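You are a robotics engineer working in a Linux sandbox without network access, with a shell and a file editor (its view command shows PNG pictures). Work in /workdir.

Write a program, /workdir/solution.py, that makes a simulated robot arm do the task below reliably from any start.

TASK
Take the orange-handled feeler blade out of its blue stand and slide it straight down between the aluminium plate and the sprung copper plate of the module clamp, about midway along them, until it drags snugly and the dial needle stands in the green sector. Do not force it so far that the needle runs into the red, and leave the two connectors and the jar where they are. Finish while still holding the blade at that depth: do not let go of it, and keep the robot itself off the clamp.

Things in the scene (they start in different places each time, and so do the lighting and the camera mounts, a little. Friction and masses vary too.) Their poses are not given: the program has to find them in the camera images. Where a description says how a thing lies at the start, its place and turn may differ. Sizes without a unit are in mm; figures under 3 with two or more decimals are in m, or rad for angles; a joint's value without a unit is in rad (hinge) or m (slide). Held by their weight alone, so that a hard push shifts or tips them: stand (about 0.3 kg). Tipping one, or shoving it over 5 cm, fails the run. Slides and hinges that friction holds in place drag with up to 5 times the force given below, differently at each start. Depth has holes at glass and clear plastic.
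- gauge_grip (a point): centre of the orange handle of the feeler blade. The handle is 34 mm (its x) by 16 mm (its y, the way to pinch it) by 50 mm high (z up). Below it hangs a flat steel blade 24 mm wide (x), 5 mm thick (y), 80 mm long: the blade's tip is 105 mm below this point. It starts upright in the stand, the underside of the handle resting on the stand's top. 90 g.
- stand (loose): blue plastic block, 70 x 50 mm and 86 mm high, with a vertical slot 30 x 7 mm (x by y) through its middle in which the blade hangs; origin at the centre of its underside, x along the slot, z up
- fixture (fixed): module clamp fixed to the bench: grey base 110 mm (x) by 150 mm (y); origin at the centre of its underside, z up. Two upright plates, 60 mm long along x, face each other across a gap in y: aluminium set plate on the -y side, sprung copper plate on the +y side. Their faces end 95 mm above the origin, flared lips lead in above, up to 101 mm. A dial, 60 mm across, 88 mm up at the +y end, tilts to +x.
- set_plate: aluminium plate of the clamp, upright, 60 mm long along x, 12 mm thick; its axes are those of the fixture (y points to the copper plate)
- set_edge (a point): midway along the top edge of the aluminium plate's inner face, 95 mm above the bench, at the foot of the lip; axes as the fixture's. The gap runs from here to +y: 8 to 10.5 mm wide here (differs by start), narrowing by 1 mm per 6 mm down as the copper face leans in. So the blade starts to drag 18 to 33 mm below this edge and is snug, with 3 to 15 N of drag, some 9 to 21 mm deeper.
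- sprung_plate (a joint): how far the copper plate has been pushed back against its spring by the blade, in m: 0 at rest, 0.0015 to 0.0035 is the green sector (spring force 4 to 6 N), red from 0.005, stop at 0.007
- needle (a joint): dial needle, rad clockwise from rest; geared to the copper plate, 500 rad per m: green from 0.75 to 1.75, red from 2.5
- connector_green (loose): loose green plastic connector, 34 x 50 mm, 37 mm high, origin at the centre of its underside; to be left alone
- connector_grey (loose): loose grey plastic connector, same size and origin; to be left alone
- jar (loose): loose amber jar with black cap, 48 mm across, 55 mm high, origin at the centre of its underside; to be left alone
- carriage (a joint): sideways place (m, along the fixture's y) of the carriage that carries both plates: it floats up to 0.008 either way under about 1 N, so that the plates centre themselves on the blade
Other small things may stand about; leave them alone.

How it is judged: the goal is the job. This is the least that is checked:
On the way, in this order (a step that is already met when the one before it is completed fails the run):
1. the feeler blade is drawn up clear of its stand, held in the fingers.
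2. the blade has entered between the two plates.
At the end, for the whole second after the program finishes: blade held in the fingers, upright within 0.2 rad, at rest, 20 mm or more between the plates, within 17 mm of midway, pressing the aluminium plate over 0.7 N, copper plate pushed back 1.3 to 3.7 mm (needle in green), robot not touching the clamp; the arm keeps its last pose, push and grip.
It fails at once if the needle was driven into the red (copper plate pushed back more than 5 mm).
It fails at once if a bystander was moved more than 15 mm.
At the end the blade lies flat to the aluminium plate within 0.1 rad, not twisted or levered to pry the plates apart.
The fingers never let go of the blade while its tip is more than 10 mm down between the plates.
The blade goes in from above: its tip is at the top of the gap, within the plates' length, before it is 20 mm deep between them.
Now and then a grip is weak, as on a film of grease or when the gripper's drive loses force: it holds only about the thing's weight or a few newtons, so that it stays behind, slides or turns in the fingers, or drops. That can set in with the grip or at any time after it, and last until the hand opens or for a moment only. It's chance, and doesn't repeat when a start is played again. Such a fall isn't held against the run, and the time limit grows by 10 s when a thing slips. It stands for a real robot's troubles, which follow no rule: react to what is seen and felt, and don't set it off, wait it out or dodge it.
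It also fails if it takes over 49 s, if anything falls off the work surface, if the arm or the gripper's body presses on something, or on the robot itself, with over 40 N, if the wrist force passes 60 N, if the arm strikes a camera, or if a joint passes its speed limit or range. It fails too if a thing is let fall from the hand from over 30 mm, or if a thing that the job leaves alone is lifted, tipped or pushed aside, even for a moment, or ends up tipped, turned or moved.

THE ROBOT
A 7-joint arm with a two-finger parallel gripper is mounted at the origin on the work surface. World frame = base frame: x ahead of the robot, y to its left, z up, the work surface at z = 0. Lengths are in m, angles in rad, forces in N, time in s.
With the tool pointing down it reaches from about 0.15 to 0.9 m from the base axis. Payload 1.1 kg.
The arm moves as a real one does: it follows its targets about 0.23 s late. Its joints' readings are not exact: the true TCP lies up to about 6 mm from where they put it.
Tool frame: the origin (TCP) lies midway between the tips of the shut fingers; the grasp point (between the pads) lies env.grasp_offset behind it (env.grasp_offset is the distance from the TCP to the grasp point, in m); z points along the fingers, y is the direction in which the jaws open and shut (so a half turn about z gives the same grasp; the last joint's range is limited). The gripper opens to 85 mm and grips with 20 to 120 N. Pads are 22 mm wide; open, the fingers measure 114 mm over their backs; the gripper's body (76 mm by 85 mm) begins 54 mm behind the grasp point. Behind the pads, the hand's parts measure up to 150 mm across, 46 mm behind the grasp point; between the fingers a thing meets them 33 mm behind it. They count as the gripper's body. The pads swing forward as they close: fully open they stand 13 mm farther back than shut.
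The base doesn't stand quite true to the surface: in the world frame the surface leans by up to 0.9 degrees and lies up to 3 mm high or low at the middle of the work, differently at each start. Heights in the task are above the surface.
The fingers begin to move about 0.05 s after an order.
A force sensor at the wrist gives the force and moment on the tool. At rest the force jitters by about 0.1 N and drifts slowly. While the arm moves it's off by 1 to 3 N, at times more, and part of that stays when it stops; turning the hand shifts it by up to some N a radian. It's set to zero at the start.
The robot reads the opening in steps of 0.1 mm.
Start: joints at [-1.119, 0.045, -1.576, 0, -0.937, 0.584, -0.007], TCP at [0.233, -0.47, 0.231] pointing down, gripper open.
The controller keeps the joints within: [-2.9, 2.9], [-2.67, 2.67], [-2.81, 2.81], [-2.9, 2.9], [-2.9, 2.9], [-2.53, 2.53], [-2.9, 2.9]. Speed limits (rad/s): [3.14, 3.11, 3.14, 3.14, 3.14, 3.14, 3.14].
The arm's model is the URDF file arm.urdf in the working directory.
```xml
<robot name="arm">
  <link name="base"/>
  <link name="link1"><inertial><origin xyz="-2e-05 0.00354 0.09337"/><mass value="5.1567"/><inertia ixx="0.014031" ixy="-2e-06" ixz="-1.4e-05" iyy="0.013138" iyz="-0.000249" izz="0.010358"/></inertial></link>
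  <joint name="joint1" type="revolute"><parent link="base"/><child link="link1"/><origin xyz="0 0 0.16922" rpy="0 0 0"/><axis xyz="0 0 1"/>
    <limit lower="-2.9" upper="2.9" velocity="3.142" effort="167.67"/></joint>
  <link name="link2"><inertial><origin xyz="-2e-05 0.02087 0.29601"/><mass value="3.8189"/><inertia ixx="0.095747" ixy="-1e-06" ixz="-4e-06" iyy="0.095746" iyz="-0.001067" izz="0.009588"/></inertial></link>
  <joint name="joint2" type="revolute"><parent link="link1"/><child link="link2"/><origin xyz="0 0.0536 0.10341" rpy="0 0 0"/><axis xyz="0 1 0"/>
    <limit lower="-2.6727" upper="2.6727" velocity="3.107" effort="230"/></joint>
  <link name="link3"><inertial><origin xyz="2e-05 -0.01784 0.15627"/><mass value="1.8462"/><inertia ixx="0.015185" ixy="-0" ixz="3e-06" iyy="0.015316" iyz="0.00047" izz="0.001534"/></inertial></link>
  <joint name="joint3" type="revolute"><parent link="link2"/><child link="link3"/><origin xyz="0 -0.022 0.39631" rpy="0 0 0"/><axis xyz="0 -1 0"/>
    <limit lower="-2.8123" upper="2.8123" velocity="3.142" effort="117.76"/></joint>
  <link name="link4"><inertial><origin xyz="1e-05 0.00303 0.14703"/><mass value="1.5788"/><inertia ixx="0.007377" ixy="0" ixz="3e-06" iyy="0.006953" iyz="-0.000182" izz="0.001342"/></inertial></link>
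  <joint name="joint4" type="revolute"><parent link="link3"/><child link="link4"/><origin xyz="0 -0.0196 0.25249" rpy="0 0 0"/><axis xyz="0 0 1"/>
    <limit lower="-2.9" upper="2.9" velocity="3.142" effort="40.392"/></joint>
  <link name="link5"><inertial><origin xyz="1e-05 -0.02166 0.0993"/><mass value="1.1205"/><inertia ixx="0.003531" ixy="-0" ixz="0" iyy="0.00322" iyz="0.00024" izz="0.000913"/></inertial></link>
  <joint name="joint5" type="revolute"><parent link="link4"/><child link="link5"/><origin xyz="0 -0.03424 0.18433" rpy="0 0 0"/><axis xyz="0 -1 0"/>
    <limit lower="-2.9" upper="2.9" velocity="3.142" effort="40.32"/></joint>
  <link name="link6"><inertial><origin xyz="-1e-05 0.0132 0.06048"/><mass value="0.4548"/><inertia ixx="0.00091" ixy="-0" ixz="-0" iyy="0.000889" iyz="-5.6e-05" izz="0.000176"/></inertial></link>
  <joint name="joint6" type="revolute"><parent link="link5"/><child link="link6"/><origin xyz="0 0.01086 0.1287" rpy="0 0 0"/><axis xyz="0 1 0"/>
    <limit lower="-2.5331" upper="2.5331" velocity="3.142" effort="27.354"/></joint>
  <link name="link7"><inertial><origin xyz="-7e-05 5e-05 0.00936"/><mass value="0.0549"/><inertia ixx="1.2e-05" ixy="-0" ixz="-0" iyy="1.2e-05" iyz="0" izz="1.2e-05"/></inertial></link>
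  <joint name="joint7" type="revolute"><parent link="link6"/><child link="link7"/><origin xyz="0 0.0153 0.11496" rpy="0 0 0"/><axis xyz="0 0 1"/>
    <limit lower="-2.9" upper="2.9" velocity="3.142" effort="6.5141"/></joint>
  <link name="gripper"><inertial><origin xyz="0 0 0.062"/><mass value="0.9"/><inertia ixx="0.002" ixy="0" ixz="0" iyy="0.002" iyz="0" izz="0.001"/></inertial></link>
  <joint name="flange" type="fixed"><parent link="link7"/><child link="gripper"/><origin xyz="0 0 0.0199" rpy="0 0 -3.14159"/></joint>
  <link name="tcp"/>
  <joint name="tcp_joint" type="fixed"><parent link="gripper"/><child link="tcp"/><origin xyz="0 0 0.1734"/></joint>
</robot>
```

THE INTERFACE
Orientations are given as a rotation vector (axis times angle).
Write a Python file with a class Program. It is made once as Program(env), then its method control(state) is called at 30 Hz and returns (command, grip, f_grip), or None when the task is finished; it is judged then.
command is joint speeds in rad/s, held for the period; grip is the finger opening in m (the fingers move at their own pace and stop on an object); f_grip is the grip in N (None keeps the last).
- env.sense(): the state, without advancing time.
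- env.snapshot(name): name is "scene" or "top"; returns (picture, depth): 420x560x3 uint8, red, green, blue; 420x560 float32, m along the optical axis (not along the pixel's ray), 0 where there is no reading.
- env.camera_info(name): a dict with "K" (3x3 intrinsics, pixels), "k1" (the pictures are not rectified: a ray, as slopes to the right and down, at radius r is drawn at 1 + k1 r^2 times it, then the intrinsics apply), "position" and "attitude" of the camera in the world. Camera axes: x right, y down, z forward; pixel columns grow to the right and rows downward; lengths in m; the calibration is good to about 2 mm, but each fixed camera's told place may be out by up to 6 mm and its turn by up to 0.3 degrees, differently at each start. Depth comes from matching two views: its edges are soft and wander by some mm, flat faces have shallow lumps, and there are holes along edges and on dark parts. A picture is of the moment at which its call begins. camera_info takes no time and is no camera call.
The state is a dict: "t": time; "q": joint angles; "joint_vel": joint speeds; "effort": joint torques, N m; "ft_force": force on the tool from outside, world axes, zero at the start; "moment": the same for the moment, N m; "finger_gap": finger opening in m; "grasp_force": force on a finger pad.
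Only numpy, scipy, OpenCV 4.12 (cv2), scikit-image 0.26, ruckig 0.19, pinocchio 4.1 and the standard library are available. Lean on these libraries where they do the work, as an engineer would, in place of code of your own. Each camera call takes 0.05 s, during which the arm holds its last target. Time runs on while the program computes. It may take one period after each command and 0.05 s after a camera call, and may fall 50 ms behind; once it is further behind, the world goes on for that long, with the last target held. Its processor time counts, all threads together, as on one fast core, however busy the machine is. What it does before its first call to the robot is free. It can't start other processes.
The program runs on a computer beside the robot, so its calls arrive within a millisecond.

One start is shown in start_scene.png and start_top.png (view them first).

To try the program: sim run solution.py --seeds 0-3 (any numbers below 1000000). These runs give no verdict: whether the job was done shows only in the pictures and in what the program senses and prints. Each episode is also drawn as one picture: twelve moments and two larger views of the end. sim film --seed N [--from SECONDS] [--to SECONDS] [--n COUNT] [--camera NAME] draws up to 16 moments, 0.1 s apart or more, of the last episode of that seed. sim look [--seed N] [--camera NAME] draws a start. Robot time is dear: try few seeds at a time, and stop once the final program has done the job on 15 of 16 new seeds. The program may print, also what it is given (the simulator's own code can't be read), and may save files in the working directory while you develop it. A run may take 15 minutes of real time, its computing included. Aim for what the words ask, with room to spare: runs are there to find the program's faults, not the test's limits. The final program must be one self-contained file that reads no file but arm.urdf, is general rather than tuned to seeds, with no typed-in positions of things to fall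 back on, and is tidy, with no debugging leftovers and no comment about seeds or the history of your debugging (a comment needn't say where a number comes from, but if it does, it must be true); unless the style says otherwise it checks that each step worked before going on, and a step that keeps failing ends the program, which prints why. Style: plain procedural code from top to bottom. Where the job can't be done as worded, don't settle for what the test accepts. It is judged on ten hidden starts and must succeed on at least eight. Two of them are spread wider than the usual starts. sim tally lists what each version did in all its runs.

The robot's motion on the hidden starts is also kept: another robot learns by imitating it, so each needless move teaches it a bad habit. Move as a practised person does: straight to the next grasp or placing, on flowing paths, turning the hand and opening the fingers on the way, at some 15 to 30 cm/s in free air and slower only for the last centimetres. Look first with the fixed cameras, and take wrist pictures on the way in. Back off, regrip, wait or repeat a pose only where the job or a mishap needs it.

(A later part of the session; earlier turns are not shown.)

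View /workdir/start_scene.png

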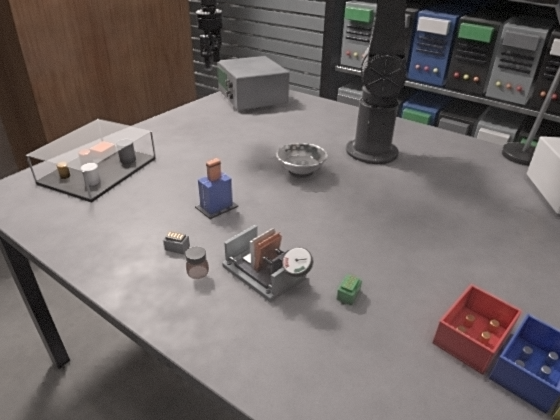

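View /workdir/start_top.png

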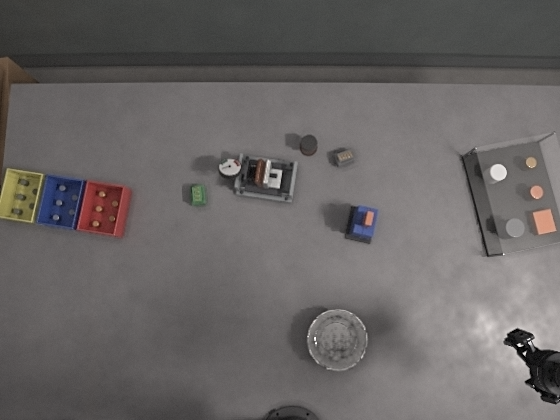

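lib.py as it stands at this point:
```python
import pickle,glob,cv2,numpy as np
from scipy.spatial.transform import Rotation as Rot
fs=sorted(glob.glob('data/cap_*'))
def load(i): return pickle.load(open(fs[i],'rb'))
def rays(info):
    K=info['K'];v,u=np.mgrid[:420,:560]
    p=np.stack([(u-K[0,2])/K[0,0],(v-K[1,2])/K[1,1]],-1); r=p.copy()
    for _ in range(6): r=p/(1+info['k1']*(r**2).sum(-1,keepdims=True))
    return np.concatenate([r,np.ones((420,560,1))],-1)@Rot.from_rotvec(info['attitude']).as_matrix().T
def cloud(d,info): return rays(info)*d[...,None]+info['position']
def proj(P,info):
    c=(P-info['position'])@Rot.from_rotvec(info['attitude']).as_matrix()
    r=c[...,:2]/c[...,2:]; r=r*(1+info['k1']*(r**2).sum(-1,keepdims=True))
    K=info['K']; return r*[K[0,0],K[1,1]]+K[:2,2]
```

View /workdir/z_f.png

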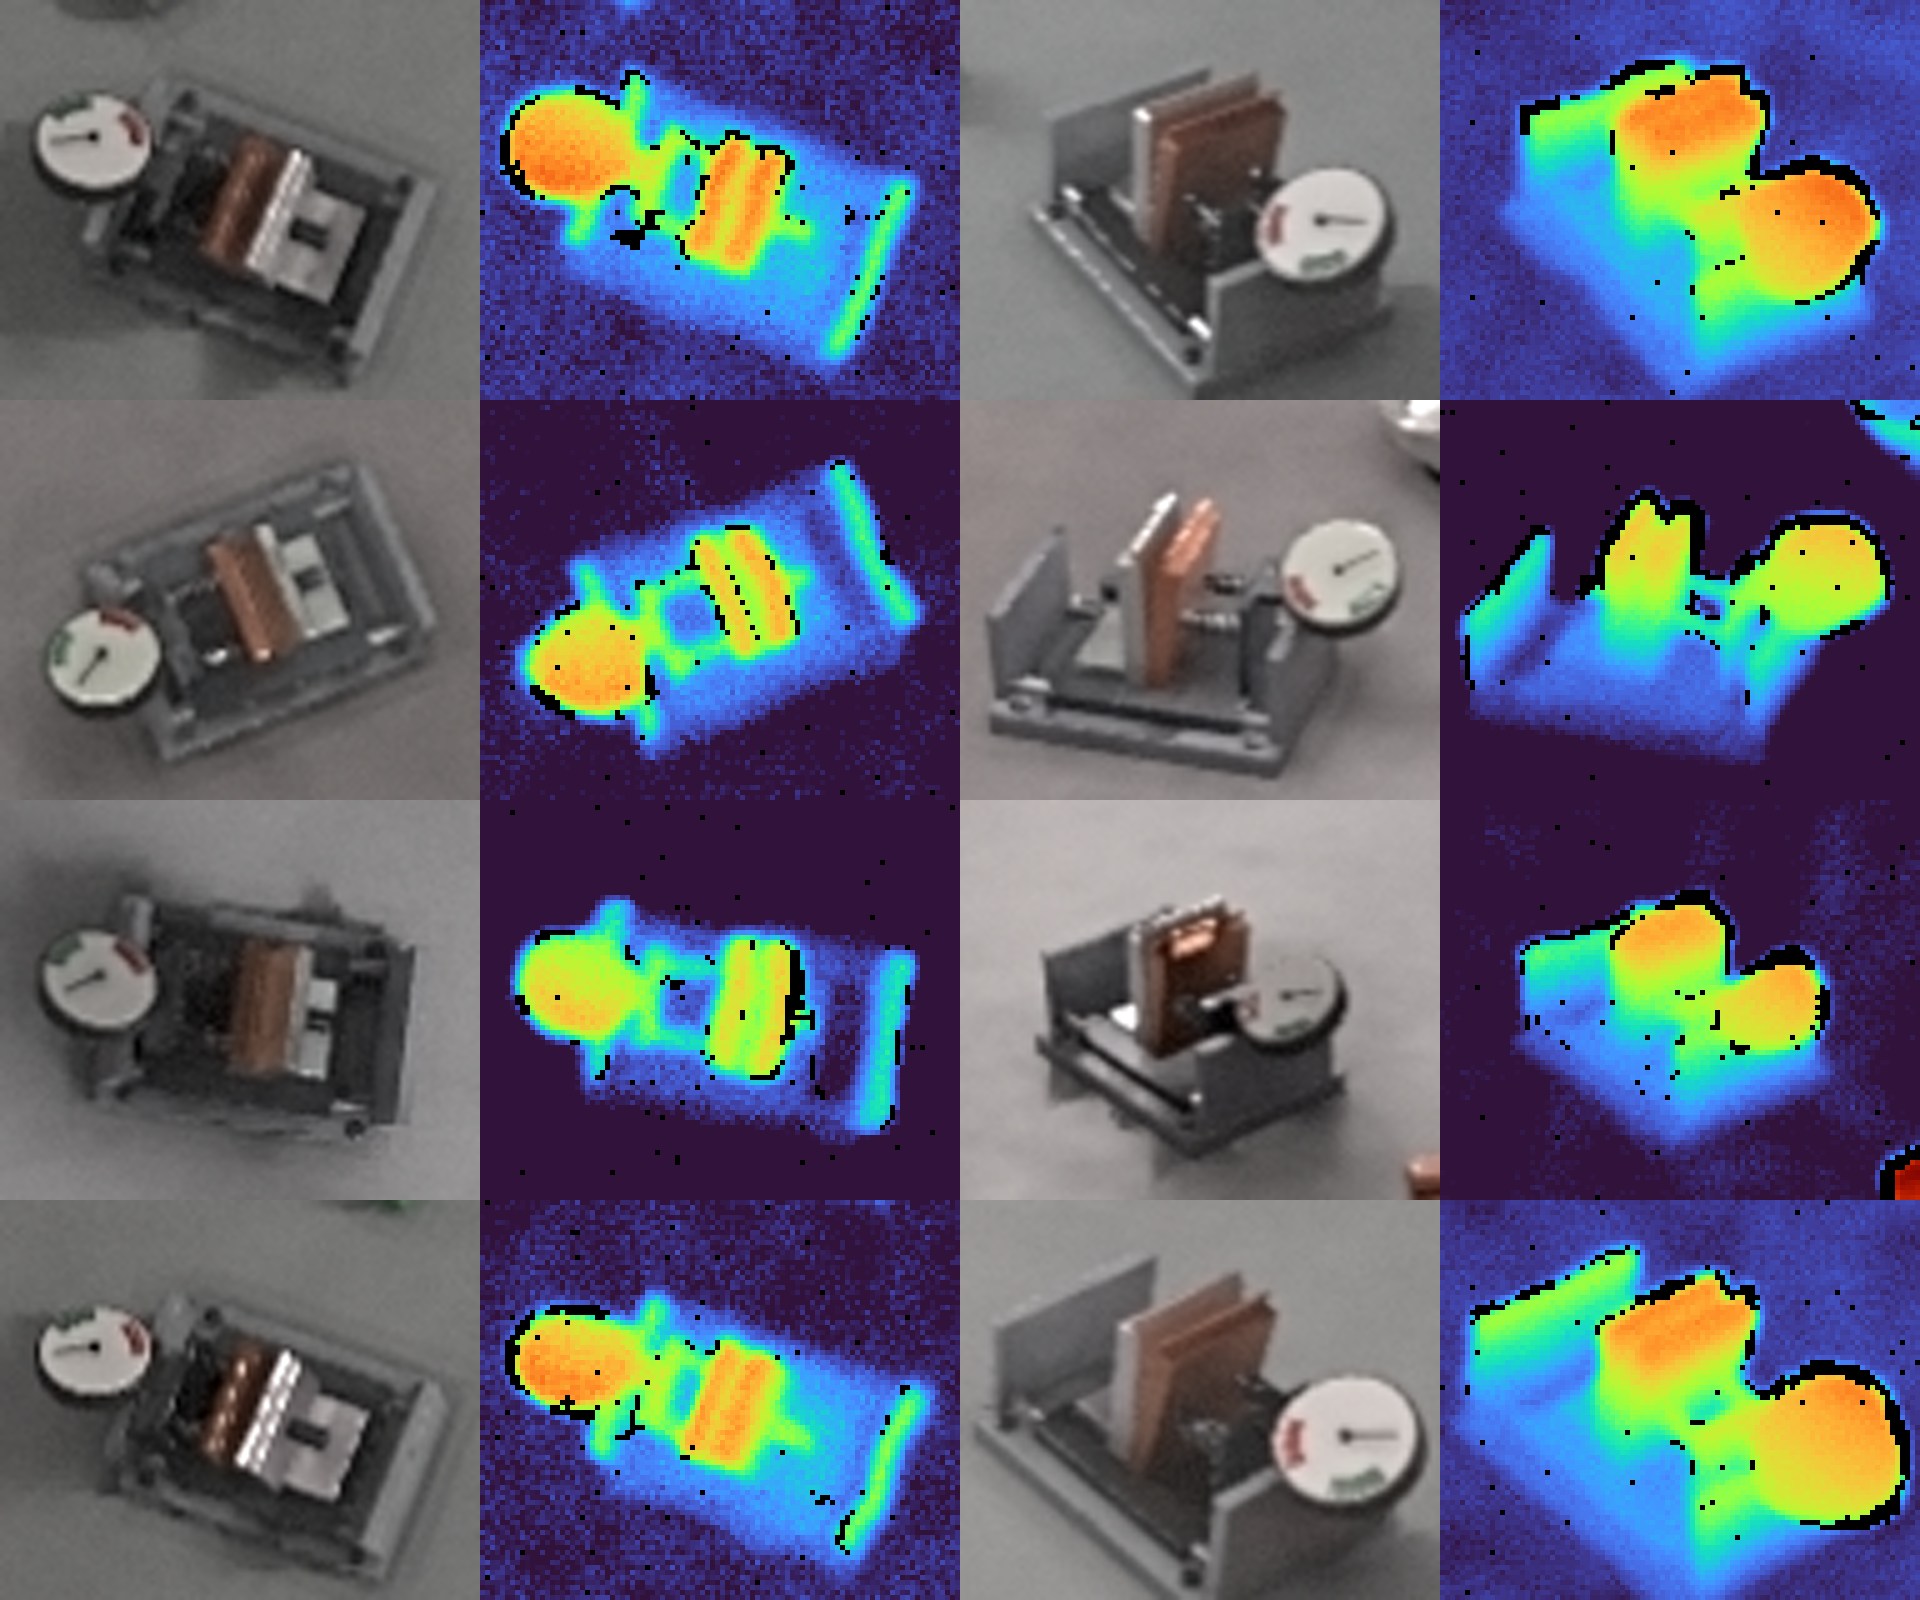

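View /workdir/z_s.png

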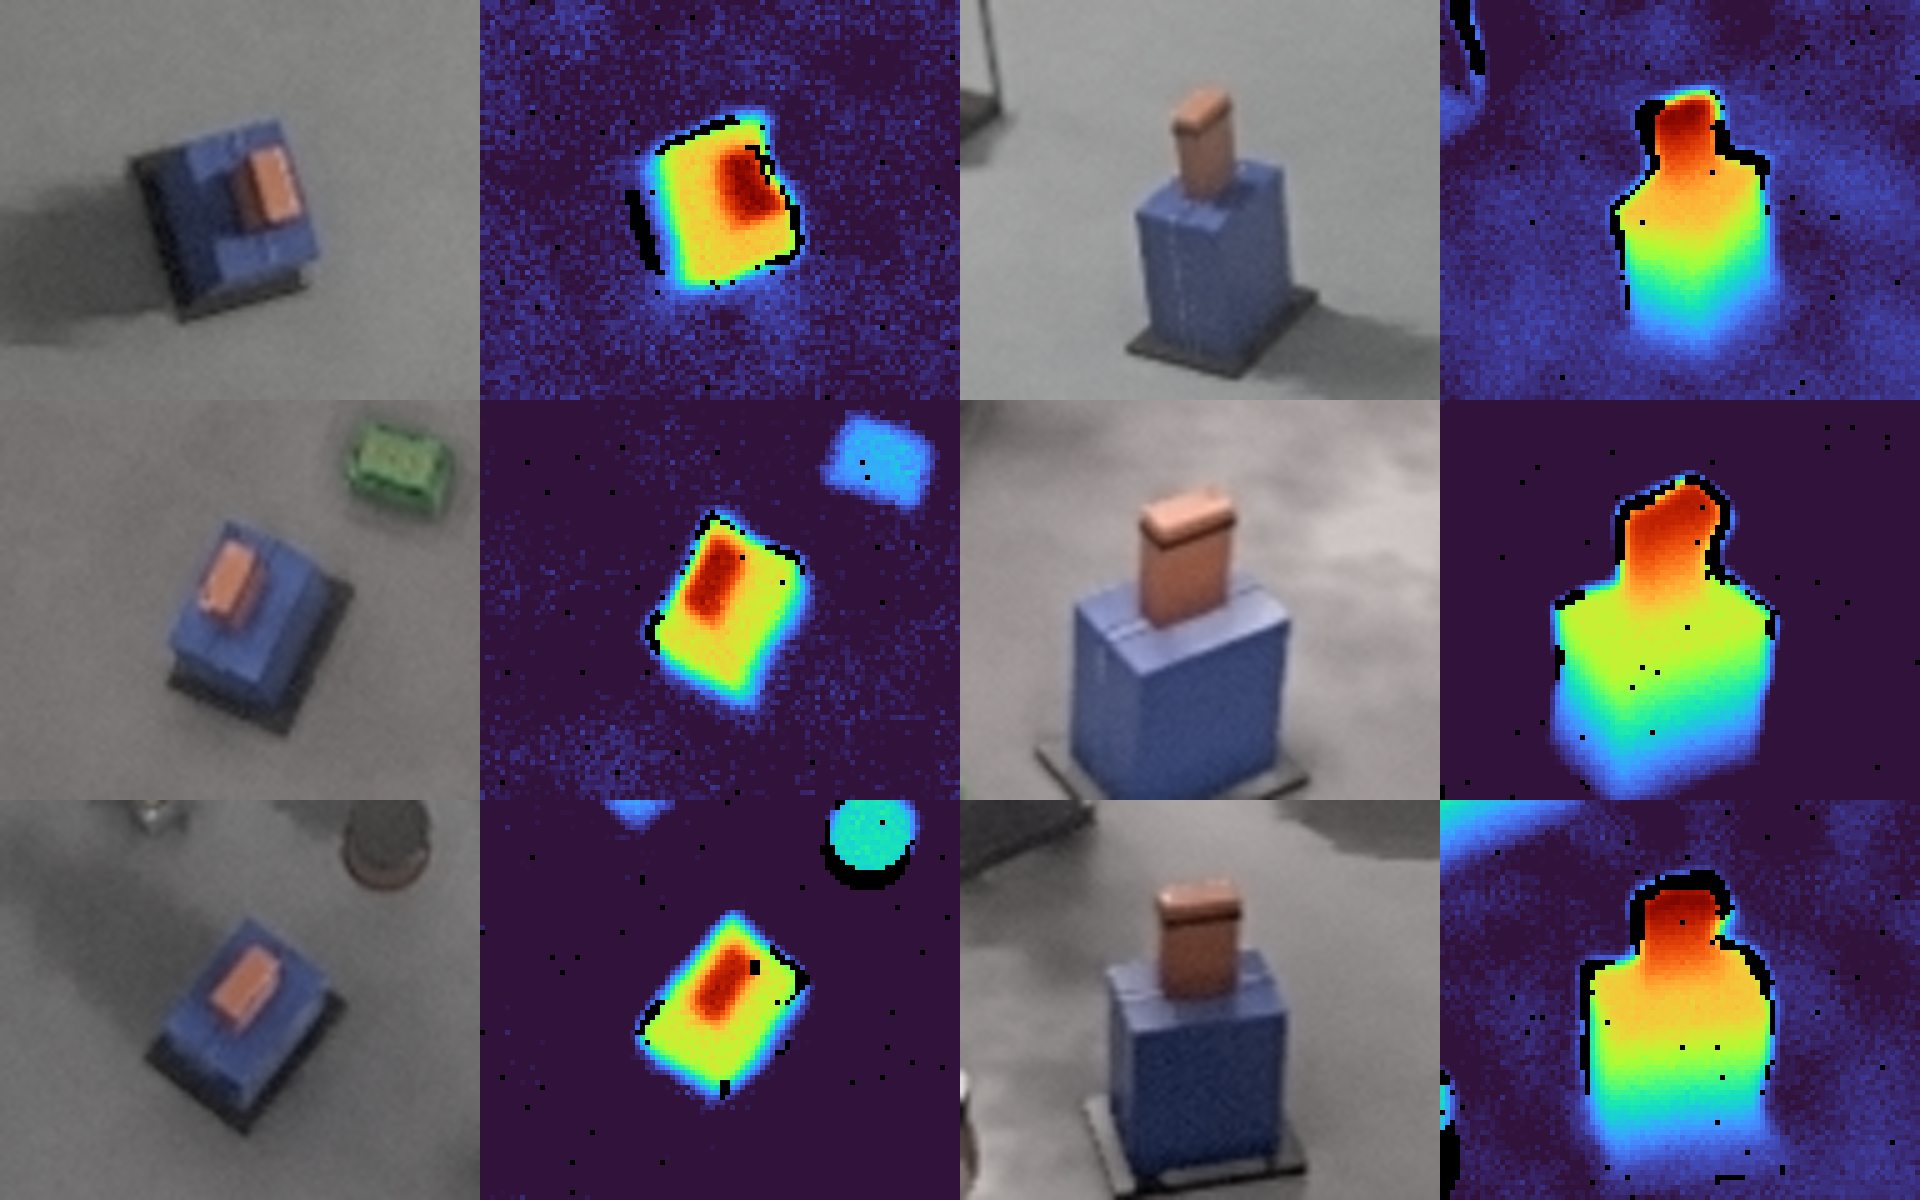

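```bash
cd /workdir; cat >> lib.py <<'E'
def table(P,d):
    m=(d>0)&(P[...,0]>.25)&(P[...,0]<.8)&(abs(P[...,1])<.42)&(abs(P[...,2])<.03)
    p=P[m][::5]; A=np.c_[p[:,0]-.55,p[:,1],np.ones(len(p))]; k=np.ones(len(p),bool)
    for t in (.01,.005,.004,.004):
        c=np.linalg.lstsq(A[k],p[k,2],rcond=None)[0]; r=p[:,2]-A@c; k=abs(r)<t
    return c,r[k].std()
def height(P,c): return P[...,2]-(c[0]*(P[...,0]-.55)+c[1]*P[...,1]+c[2])
E
cat > v3.py <<'E'
from lib import *
np.set_printoptions(precision=1,suppress=True,linewidth=200)
for i in range(18):
    d=load(i); o=[]
    for n in('top','scene'):
        im,de=d[n][0];P=cloud(de,d[n+'_info']);c,s=table(P,de);h=height(P,c); im=im.astype(int)
        ws=(de>0)&(P[...,0]>.3)&(P[...,0]<.8)&(abs(P[...,1])<.42)
        m=ws&(h>.11)&(h<.15)&(im[...,0]>im[...,2]+30)
        b=ws&(h>.08)&(h<.095)&(im[...,2]>im[...,0]+25)
        o+=[c*1000,round(s*1000,1),np.round(np.percentile(h[m],80)*1000,1),np.round(np.median(h[b])*1000,1),P[m][:,:2].mean(0)*1000]
    print(i,*o)
d=load(0);rows=[]
for n in('top','scene'):
    r=[]
    for k in (0,1):
        de=d[n][k][1];P=cloud(de,d[n+'_info']);c,s=table(P,de);h=height(P,c);r.append(h)
    r.append(r[0]-r[1])
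    rows.append(np.hstack([cv2.applyColorMap(np.clip(h/.006*128+128,0,255).astype(np.uint8),cv2.COLORMAP_TURBO) for h in r]))
cv2.imwrite('t.png',np.vstack(rows))
E
python3 v3.py
```

View /workdir/t.png

```text
0 [0.1 9.8 4.2] 2.0 135.3 85.6 [ 553.5 -232.6] [-5.3 10.6  7.9] 1.7 131.3 86.4 [ 549.7 -231.2]
1 [-13.1   4.5  -1.2] 2.0 134.4 84.6 [649.6 178.8] [-11.5   0.9  -7.5] 1.7 134.9 86.0 [657.1 172. ]
2 [ 5.4 11.1  4.2] 2.0 132.1 86.0 [485.6 -66.7] [ 2.7 15.2 -6.7] 1.8 131.5 84.1 [481.2 -62.4]
3 [-0.2 13.5 -7.6] 2.0 137.4 85.8 [613.1  37. ] [-3.3 10.5  2.1] 1.7 132.8 86.2 [621.8  39.2]
4 [14.1  1.4  2.3] 2.0 133.5 85.7 [554.2  89.7] [15.7  1.9 -3.7] 1.7 131.6 85.5 [558.4  96.1]
5 [-11.   -3.3   4.6] 2.0 133.6 85.3 [ 604.1 -292.1] [-12.7  -1.5   6.5] 1.7 130.2 84.8 [ 612.4 -291. ]
6 [ 9.8 11.3 -0.9] 2.0 135.5 86.0 [550.2 158.9] [ 1.9 12.9  0.7] 1.7 134.4 85.6 [555.3 166.7]
7 [-10.1  -1.7   4.1] 2.0 136.3 84.9 [ 555. -187.] [-9.   2.3  2.6] 1.7 132.4 84.9 [ 561.  -182.5]
8 [-5.4 -1.2  3.6] 2.0 134.9 85.1 [ 643.4 -229.7] [-2.  -4.5 -0.7] 1.7 131.5 83.0 [ 651.2 -224.1]
9 [-9.4 -5.3  3.5] 2.0 134.4 84.7 [480.3  99. ] [-8.6 -1.8 -1.4] 1.7 129.7 85.0 [471.1  98.8]
10 [ 2.4 -5.4 -1.9] 2.1 136.1 86.4 [ 538. -182.] [ 2.4 -6.2 -0.1] 1.7 131.4 84.4 [ 545.  -181.8]
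11 [12.5 -3.5 -4. ] 2.0 135.8 85.7 [453.2 240.1] [11.5 -9.4 -2.3] 1.7 133.9 85.1 [458.7 240.9]
12 [-11.5  10.1   2.9] 2.0 136.9 86.2 [ 559.  -231.1] [-6.7  7.3  0.3] 1.7 132.8 85.4 [ 564.5 -225. ]
13 [-4.4  5.2  7.1] 2.0 133.4 84.6 [549.6 273.2] [-5.8  3.  -2.7] 1.7 132.3 84.6 [545.7 274.3]
14 [-1.9 -9.8  0.4] 2.0 134.4 86.4 [440.8 186.8] [-3.4 -3.6 -1.2] 1.7 131.3 84.8 [453.5 200.1]
15 [ 1.8 14.2 -4.7] 2.0 134.5 86.5 [ 454.1 -258.6] [ 4.  11.5 -1. ] 1.7 128.3 85.1 [ 464.4 -259.9]
16 [ 6.1 -7.   7.8] 2.0 132.8 85.5 [662.5 197.1] [ 7.1 -1.1 -3.2] 1.7 134.0 85.3 [673.1 198.3]
17 [-1.  13.6 -2.3] 2.0 136.5 84.8 [ 489.6 -156.1] [ 3.  15.8 -9.6] 1.7 129.6 83.9 [ 488.7 -156.4]
```

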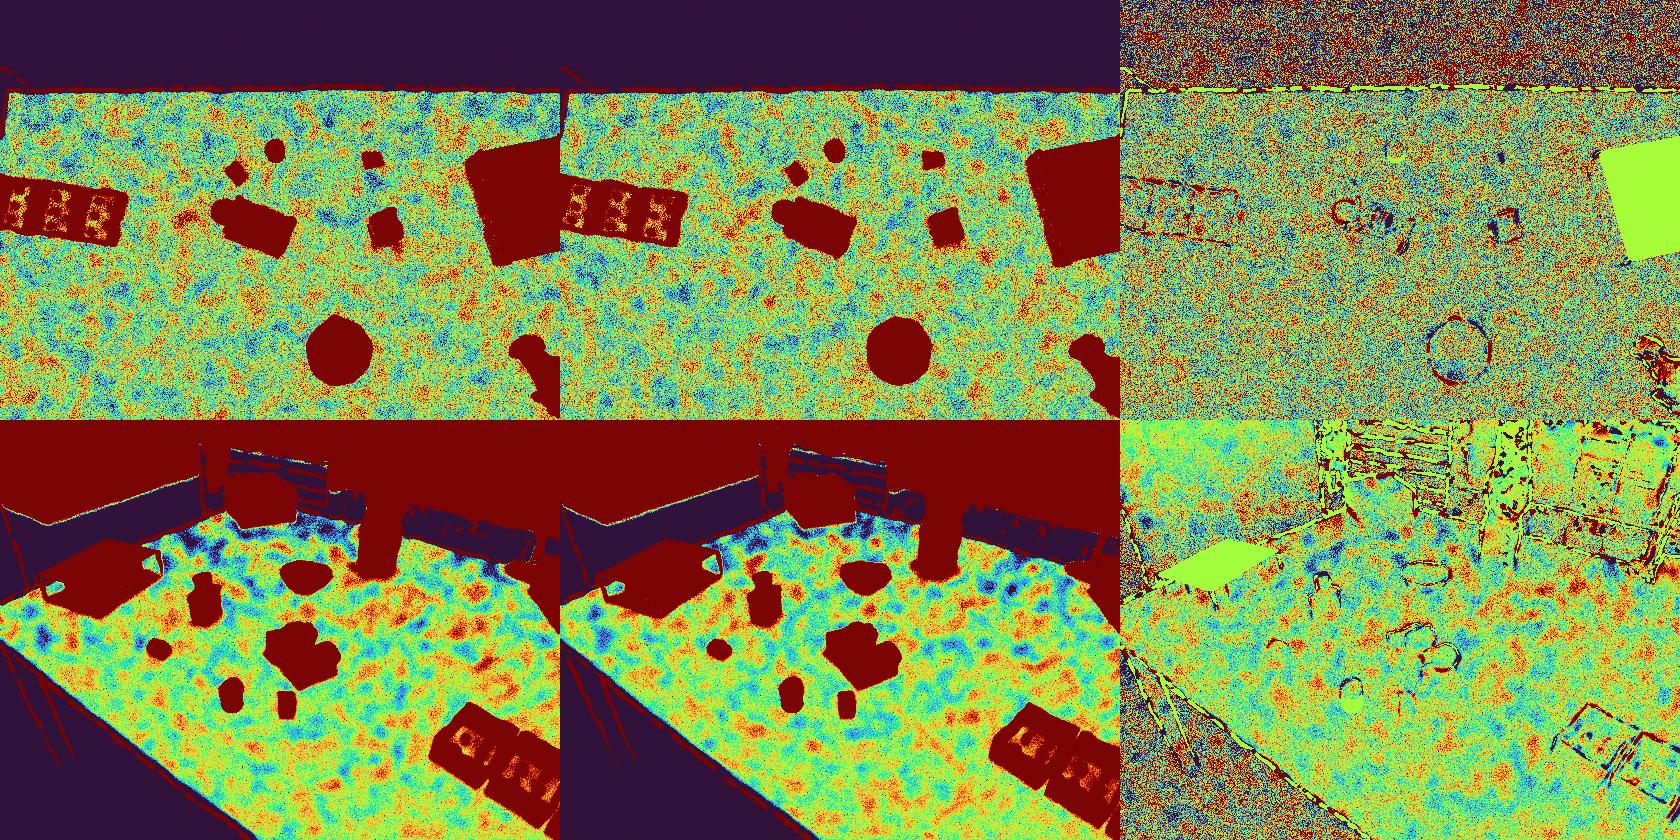

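```bash
cd /workdir; cat > v4.py <<'E'
from lib import *
from scipy import ndimage as nd
from scipy.optimize import least_squares
from scipy.interpolate import griddata
def Rz(a): return Rot.from_rotvec([0,0,a]).as_matrix()
G=np.stack(np.meshgrid(np.arange(-.08,.08,.001),np.arange(-.11,.14,.001),indexing='ij'),-1)
S=[]
for i in range(18):
    d=load(i); im,de=d['top'][0];P=cloud(de,d['top_info']);c,s=table(P,de);h=height(P,c);im=im.astype(int)
    ws=(de>0)&(P[...,0]>.3)&(P[...,0]<.8)&(abs(P[...,1])<.42)
    hp=np.median(P[ws&(h>.115)&(h<.15)&(im[...,0]>im[...,2]+30)],0)
    ws&=np.linalg.norm(P[...,:2]-hp[:2],axis=-1)>.05
    cu=np.median(P[ws&(h>.08)&(h<.11)&(im[...,0]>im[...,2]+25)],0)
    r=np.linalg.norm(P[...,:2]-cu[:2],axis=-1)
    pl=P[ws&(h>.08)&(r<.042)].mean(0); dl=P[ws&(h>.075)&(r<.13)&(r>.05)].mean(0)
    a=np.arctan2(*(dl-pl)[1::-1])-np.pi/2
    m=ws&(r<.16)
    S.append(dict(p=np.c_[P[m][:,:2],h[m]],pose=np.array([*pl[:2],a]),d=d,c=c))
def loc(s,pose): return (s['p']-[*pose[:2],0])@Rz(pose[2])
for it in range(3):
    Hs=[griddata(loc(s,s['pose'])[:,:2],s['p'][:,2],G,fill_value=0) for s in S]
    H=np.median(Hs,0); Hb=nd.gaussian_filter(H,1.5)
    for s in S:
        def f(p):
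            l=loc(s,p); return nd.map_coordinates(Hb,[(l[:,0]+.08)*1000,(l[:,1]+.11)*1000],order=1)-l[:,2]
        s['pose']=least_squares(f,s['pose'],loss='cauchy',f_scale=.008,x_scale=[.001,.001,.02]).x
pickle.dump([(s['pose'],s['c']) for s in S],open('poses.pkl','wb'))
def ortho(s,z):
    W=np.concatenate([G,np.full(G.shape[:2]+(1,),z)],-1)@Rz(s['pose'][2]).T+[*s['pose'][:2],0]; W[...,2]-=height(W*[1,1,0],s['c'])
    uv=proj(W,s['d']['top_info']).astype(np.float32); return cv2.remap(s['d']['top'][0][0][...,::-1].copy(),uv[...,0],uv[...,1],cv2.INTER_CUBIC)
ims=[cv2.applyColorMap(np.clip(H/.11*255,0,255).astype(np.uint8),cv2.COLORMAP_TURBO)]+[np.mean([ortho(s,z) for s in S],0).astype(np.uint8) for z in (.099,.088,.06,.012)]
ims.append(ims[0]*0)
o=[]
for im in ims:
    im=cv2.resize(im,None,fx=4,fy=4,interpolation=cv2.INTER_CUBIC)
    for y in range(0,250,10): im[::8,y*4+2]=(255,255,0) if y!=110 else (0,0,255)
    for x in range(0,160,10): im[x*4+2,::8]=(255,255,0) if x!=80 else (0,0,255)
    o.append(im)
cv2.imwrite('t.png',np.vstack([np.hstack(o[k:k+2]) for k in (0,2,4)]))
np.set_printoptions(precision=0,suppress=True,linewidth=250)
print(H[80,::2]*1000);print(H[120,::2]*1000)
print([np.round(s['pose'],3).tolist() for s in S])
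E
python3 v4.py
```

View /workdir/t.png

```text
[-1. -2. -1. -0.  1.  0.  0.  2.  2.  3.  5.  9. 15. 20. 31. 44. 47. 50. 48. 45. 35. 27. 21. 16. 15. 15. 16. 17. 21. 22. 23. 25. 28. 30. 34. 38. 44. 49. 52. 55. 57. 58. 60. 62. 63. 69. 73. 80. 87. 93. 94. 93. 91. 86. 83. 84. 83. 87. 91. 91. 90. 88.
 81. 71. 55. 46. 38. 33. 28. 29. 28. 28. 32. 34. 41. 48. 59. 67. 70. 72. 73. 75. 77. 79. 86. 89. 90. 90. 91. 91. 91. 91. 91. 91. 91. 91. 92. 93. 93. 92. 92. 93. 93. 93. 93. 92. 92. 92. 90. 87. 82. 76. 69. 59. 52. 44. 31. 21. 12.  8.  5.  4.  3.  3.
  2.]
[-1.  0.  1.  0.  2.  0.  1.  3.  3.  6. 10. 16. 23. 31. 37. 41. 43. 44. 39. 31. 25. 20. 19. 17. 16. 17. 16. 18. 19. 20. 21. 21. 22. 22. 22. 22. 22. 23. 24. 23. 23. 25. 28. 27. 30. 35. 38. 40. 41. 40. 41. 40. 39. 40. 43. 44. 43. 42. 42. 43. 41. 38.
 36. 32. 30. 27. 25. 25. 25. 26. 26. 25. 25. 25. 25. 25. 26. 25. 25. 25. 23. 24. 24. 28. 35. 41. 50. 52. 53. 48. 40. 31. 27. 23. 23. 23. 23. 22. 20. 21. 21. 21. 20. 22. 21. 18. 17. 15. 12.  9.  7.  5.  3.  3.  2.  2.  1.  2.  2. -0.  1.  0.  0.  0.
  0.]
[[0.564, 0.084, -0.319], [0.543, -0.105, 0.434], [0.614, 0.168, -0.267], [0.469, -0.253, -0.132], [0.53, -0.079, 0.133], [0.584, 0.224, -0.261], [0.397, -0.224, -0.15], [0.53, 0.145, -0.031], [0.472, 0.157, 0.297], [0.568, -0.07, 0.277], [0.419, 0.264, -0.307], [0.591, -0.263, -0.175], [0.486, 0.063, -0.204], [0.599, -0.041, -0.125], [0.626, -0.297, -0.094], [0.591, 0.145, -0.037], [0.617, -0.062, 0.354], [0.495, 0.134, -0.277]]
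```

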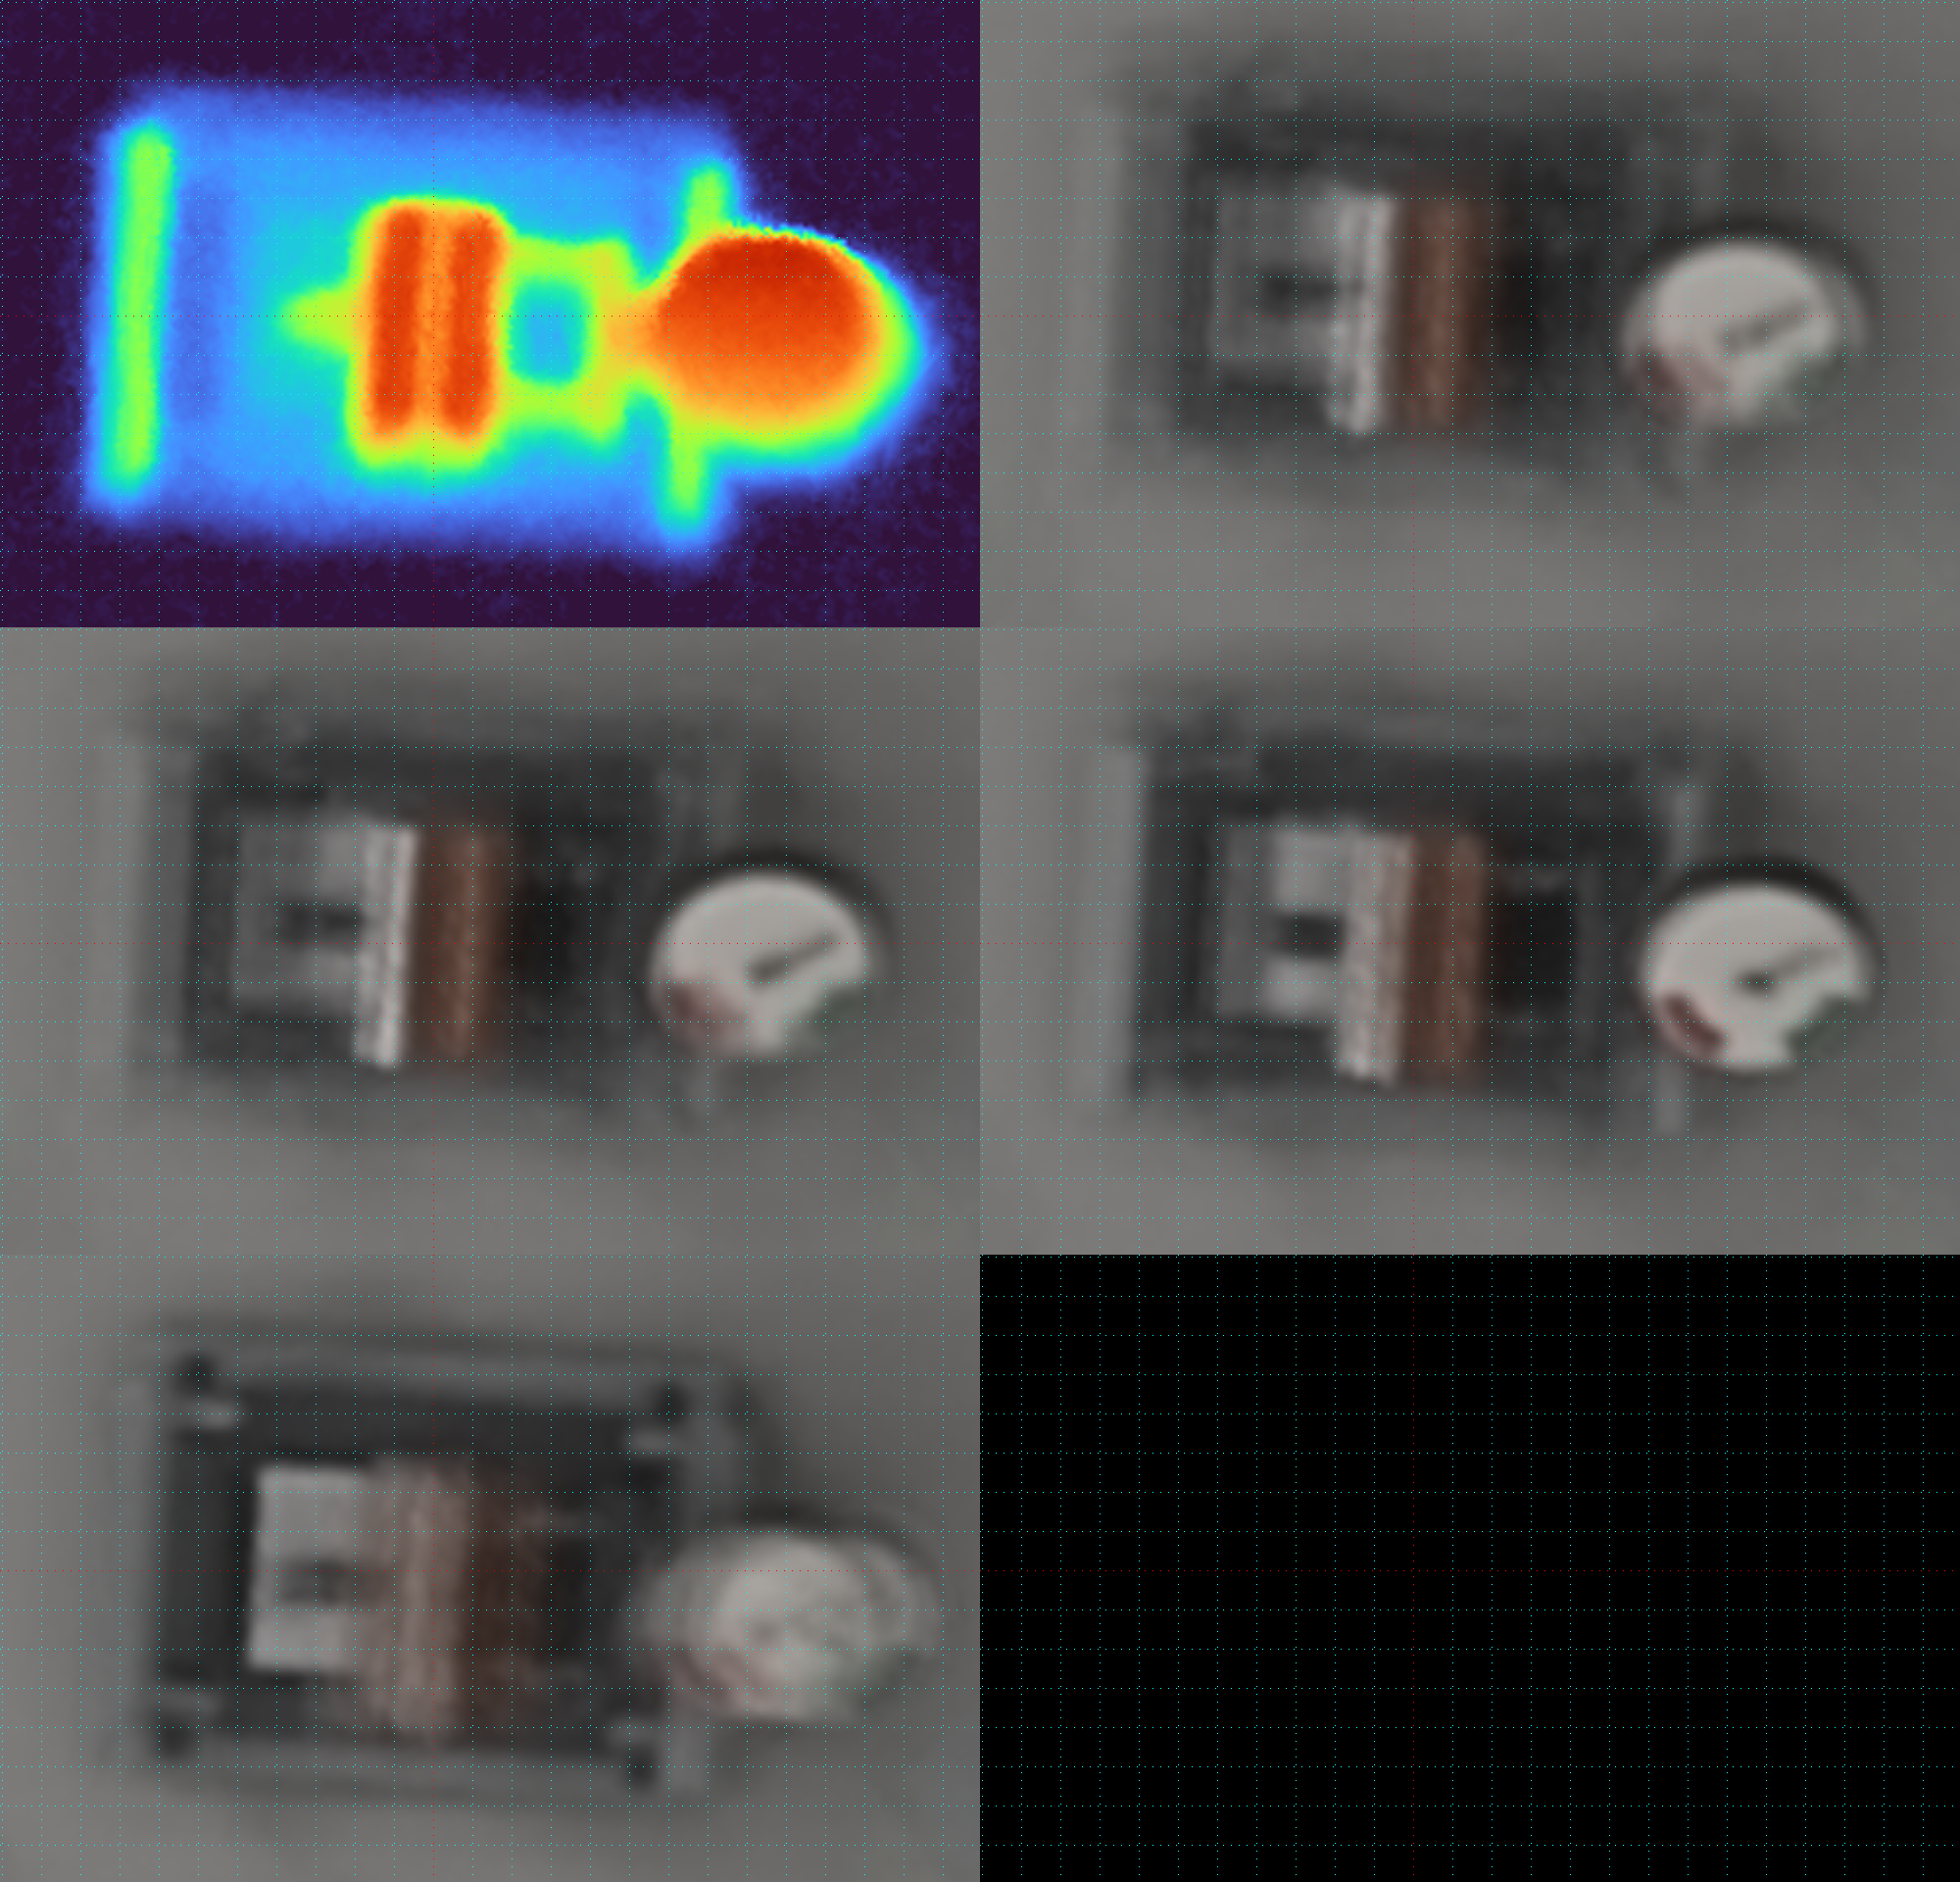

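```bash
cd /workdir; cat > trial.py <<'E'
import numpy as np, pickle, time, cv2, pinocchio as pin
from scipy.spatial.transform import Rotation as Rot
from ruckig import Ruckig, InputParameter, OutputParameter, Result
src=open('lib.py').read(); exec(src)
M=pin.buildModelFromUrdf('arm.urdf');D=M.createData();F=M.getFrameId('tcp');DT=1/30
DOWN=np.diag([-1.,1,-1])
def fk(q):
    pin.framesForwardKinematics(M,D,q);return D.oMf[F].translation.copy(),D.oMf[F].rotation.copy()
def ik(q,p,R):
    q=q.copy()
    for _ in range(3):
        a,B=fk(q);J=pin.computeFrameJacobian(M,D,q,F,pin.LOCAL_WORLD_ALIGNED)
        q+=J.T@np.linalg.solve(J@J.T+1e-5*np.eye(6),np.r_[p-a,pin.log3(R@B.T)])
    return q
class Program:
    def __init__(s,env): s.env=env;s.g=s.run();s.log=[];s.snaps={}
    def control(s,st):
        s.st=st; r=next(s.g,None)
        if r is None: pickle.dump(dict(log=s.log,snaps=s.snaps,info={n:s.env.camera_info(n) for n in('top','scene')},est=s.est),open('data/trial_%d.pkl'%s.id,'wb'))
        else: s.log.append(dict(st,p=fk(st['q'])[0],pc=fk(s.q)[0],qc=s.q.copy()))
        return r
    def snap(s,k,top=True):
        s.snaps[k]=dict(st=s.env.sense(),scene=s.env.snapshot('scene'),top=s.env.snapshot('top') if top else None)
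    def move(s,p,yaw,v=.25):
        i=s.i;i.target_position=[*p,yaw];i.max_velocity=[v,v,v,1.5];i.max_acceleration=[.8,.8,.8,4];i.max_jerk=[5,5,5,30]
        while True:
            r=s.otg.update(i,s.o);s.o.pass_to_input(i);x=np.array(s.o.new_position)
            q=ik(s.q,x[:3],Rot.from_rotvec([0,0,x[3]]).as_matrix()@DOWN);c=(q-s.q)/DT;s.q=q
            yield c,s.grip,60
            if r==Result.Finished: return
    def wait(s,T):
        for _ in range(int(T*30)): yield np.zeros(7),s.grip,60
    def run(s):
        env=s.env;s.q=s.st['q'].copy();s.snap('start');info=env.camera_info('top')
        s.id=[i for i in range(18) if np.allclose(load(i)['top_info']['position'],info['position'])][0]
        pose,c=pickle.load(open('poses.pkl','rb'))[s.id]
        im,de=s.snaps['start']['top'];P=cloud(de,info);h=height(P,c);im=im.astype(int)
        ws=(de>0)&(P[...,0]>.3)&(P[...,0]<.8)&(abs(P[...,1])<.42)
        hp=P[ws&(h>.125)&(h<.15)&(im[...,0]>im[...,2]+30)].mean(0)
        b=P[ws&(h>.078)&(h<.1)&(im[...,2]>im[...,0]+20)&(np.linalg.norm(P[...,:2]-hp[:2],axis=-1)<.05)]
        box=cv2.boxPoints(cv2.minAreaRect(b[:,:2].astype(np.float32)*1000));e=max(box[1]-box[0],box[2]-box[1],key=np.linalg.norm);ya=np.arctan(e[1]/e[0])
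        tz=lambda p:-height(np.array([p[0],p[1],0]),c)
        p,R=fk(s.q);y0=Rot.from_matrix(R@DOWN.T).as_rotvec();print(R,y0,hp,ya,pose);s.est=(hp,ya,pose,c)
        s.otg=Ruckig(4,DT);s.i=InputParameter(4);s.o=OutputParameter(4);s.i.current_position=[*p,y0[2]];s.grip=.06
        z=tz(hp)+.111-.0187
        yield from s.move([*hp[:2],z+.07],ya);yield from s.wait(.6);s.snap('above')
        yield from s.move([*hp[:2],z],ya,.1);yield from s.wait(.6);s.snap('around')
        s.grip=0;yield from s.wait(1.2);s.snap('shut')
        yield from s.move([*hp[:2],z+.125],ya,.15);yield from s.wait(.6);s.snap('lifted')
        fy=pose[2]-.07;z=tz(pose)+.105-.0187
        yield from s.move([*pose[:2],z+.125],fy);yield from s.wait(.6);s.snap('hover')
        for d in (.09,.07,.06,.05):
            yield from s.move([*pose[:2],z+d],fy,.015);yield from s.wait(.6);s.snap('d%.3f'%d)
            if s.st['ft_force'][2]>15: break
E
sim run trial.py --seeds 0-1; ls pics
```

```text
seed 0: ran (14.51 s, 0.11 s of it while the program computed)
  peaks (forces smoothed over 0.04 s; joint_speed as a share of its limit): {'wrist_N': 44.27, 'joint_speed': 0.6}
  printed:
    [[ 4.43753258e-01 -8.96148827e-01 -5.70739085e-04]
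     [-8.96147806e-01 -4.43753616e-01  1.35550018e-03]
     [-1.46799743e-03 -9.00410420e-05 -9.99998918e-01]] [ 1.43369943e-03 -1.01654707e-03  2.03057893e+00] [ 0.55549872 -0.23168901  0.13474268] 0.22620471 [ 0.56408853  0.08444866 -0.31873726]
seed 1: ran (20.84 s, 0.11 s of it while the program computed)
  peaks (forces smoothed over 0.04 s; joint_speed as a share of its limit): {'wrist_N': 12.84, 'joint_speed': 0.48}
  printed:
    [[ 4.43756446e-01 -8.96147239e-01 -5.86222102e-04]
     [-8.96146206e-01 -4.43756826e-01  1.36288519e-03]
     [-1.48148586e-03 -7.94483760e-05 -9.99998899e-01]] [ 1.45407234e-03 -1.01429089e-03  2.03058250e+00] [0.65022295 0.17822926 0.12995563] -0.49544287 [ 0.54335393 -0.1047018   0.4335512 ]
seed 0 drawn, picture: /workdir/pics/film_20_0.png
seed 1 drawn, picture: /workdir/pics/film_20_1.png
2 run
film_20_0.png
film_20_1.png
```

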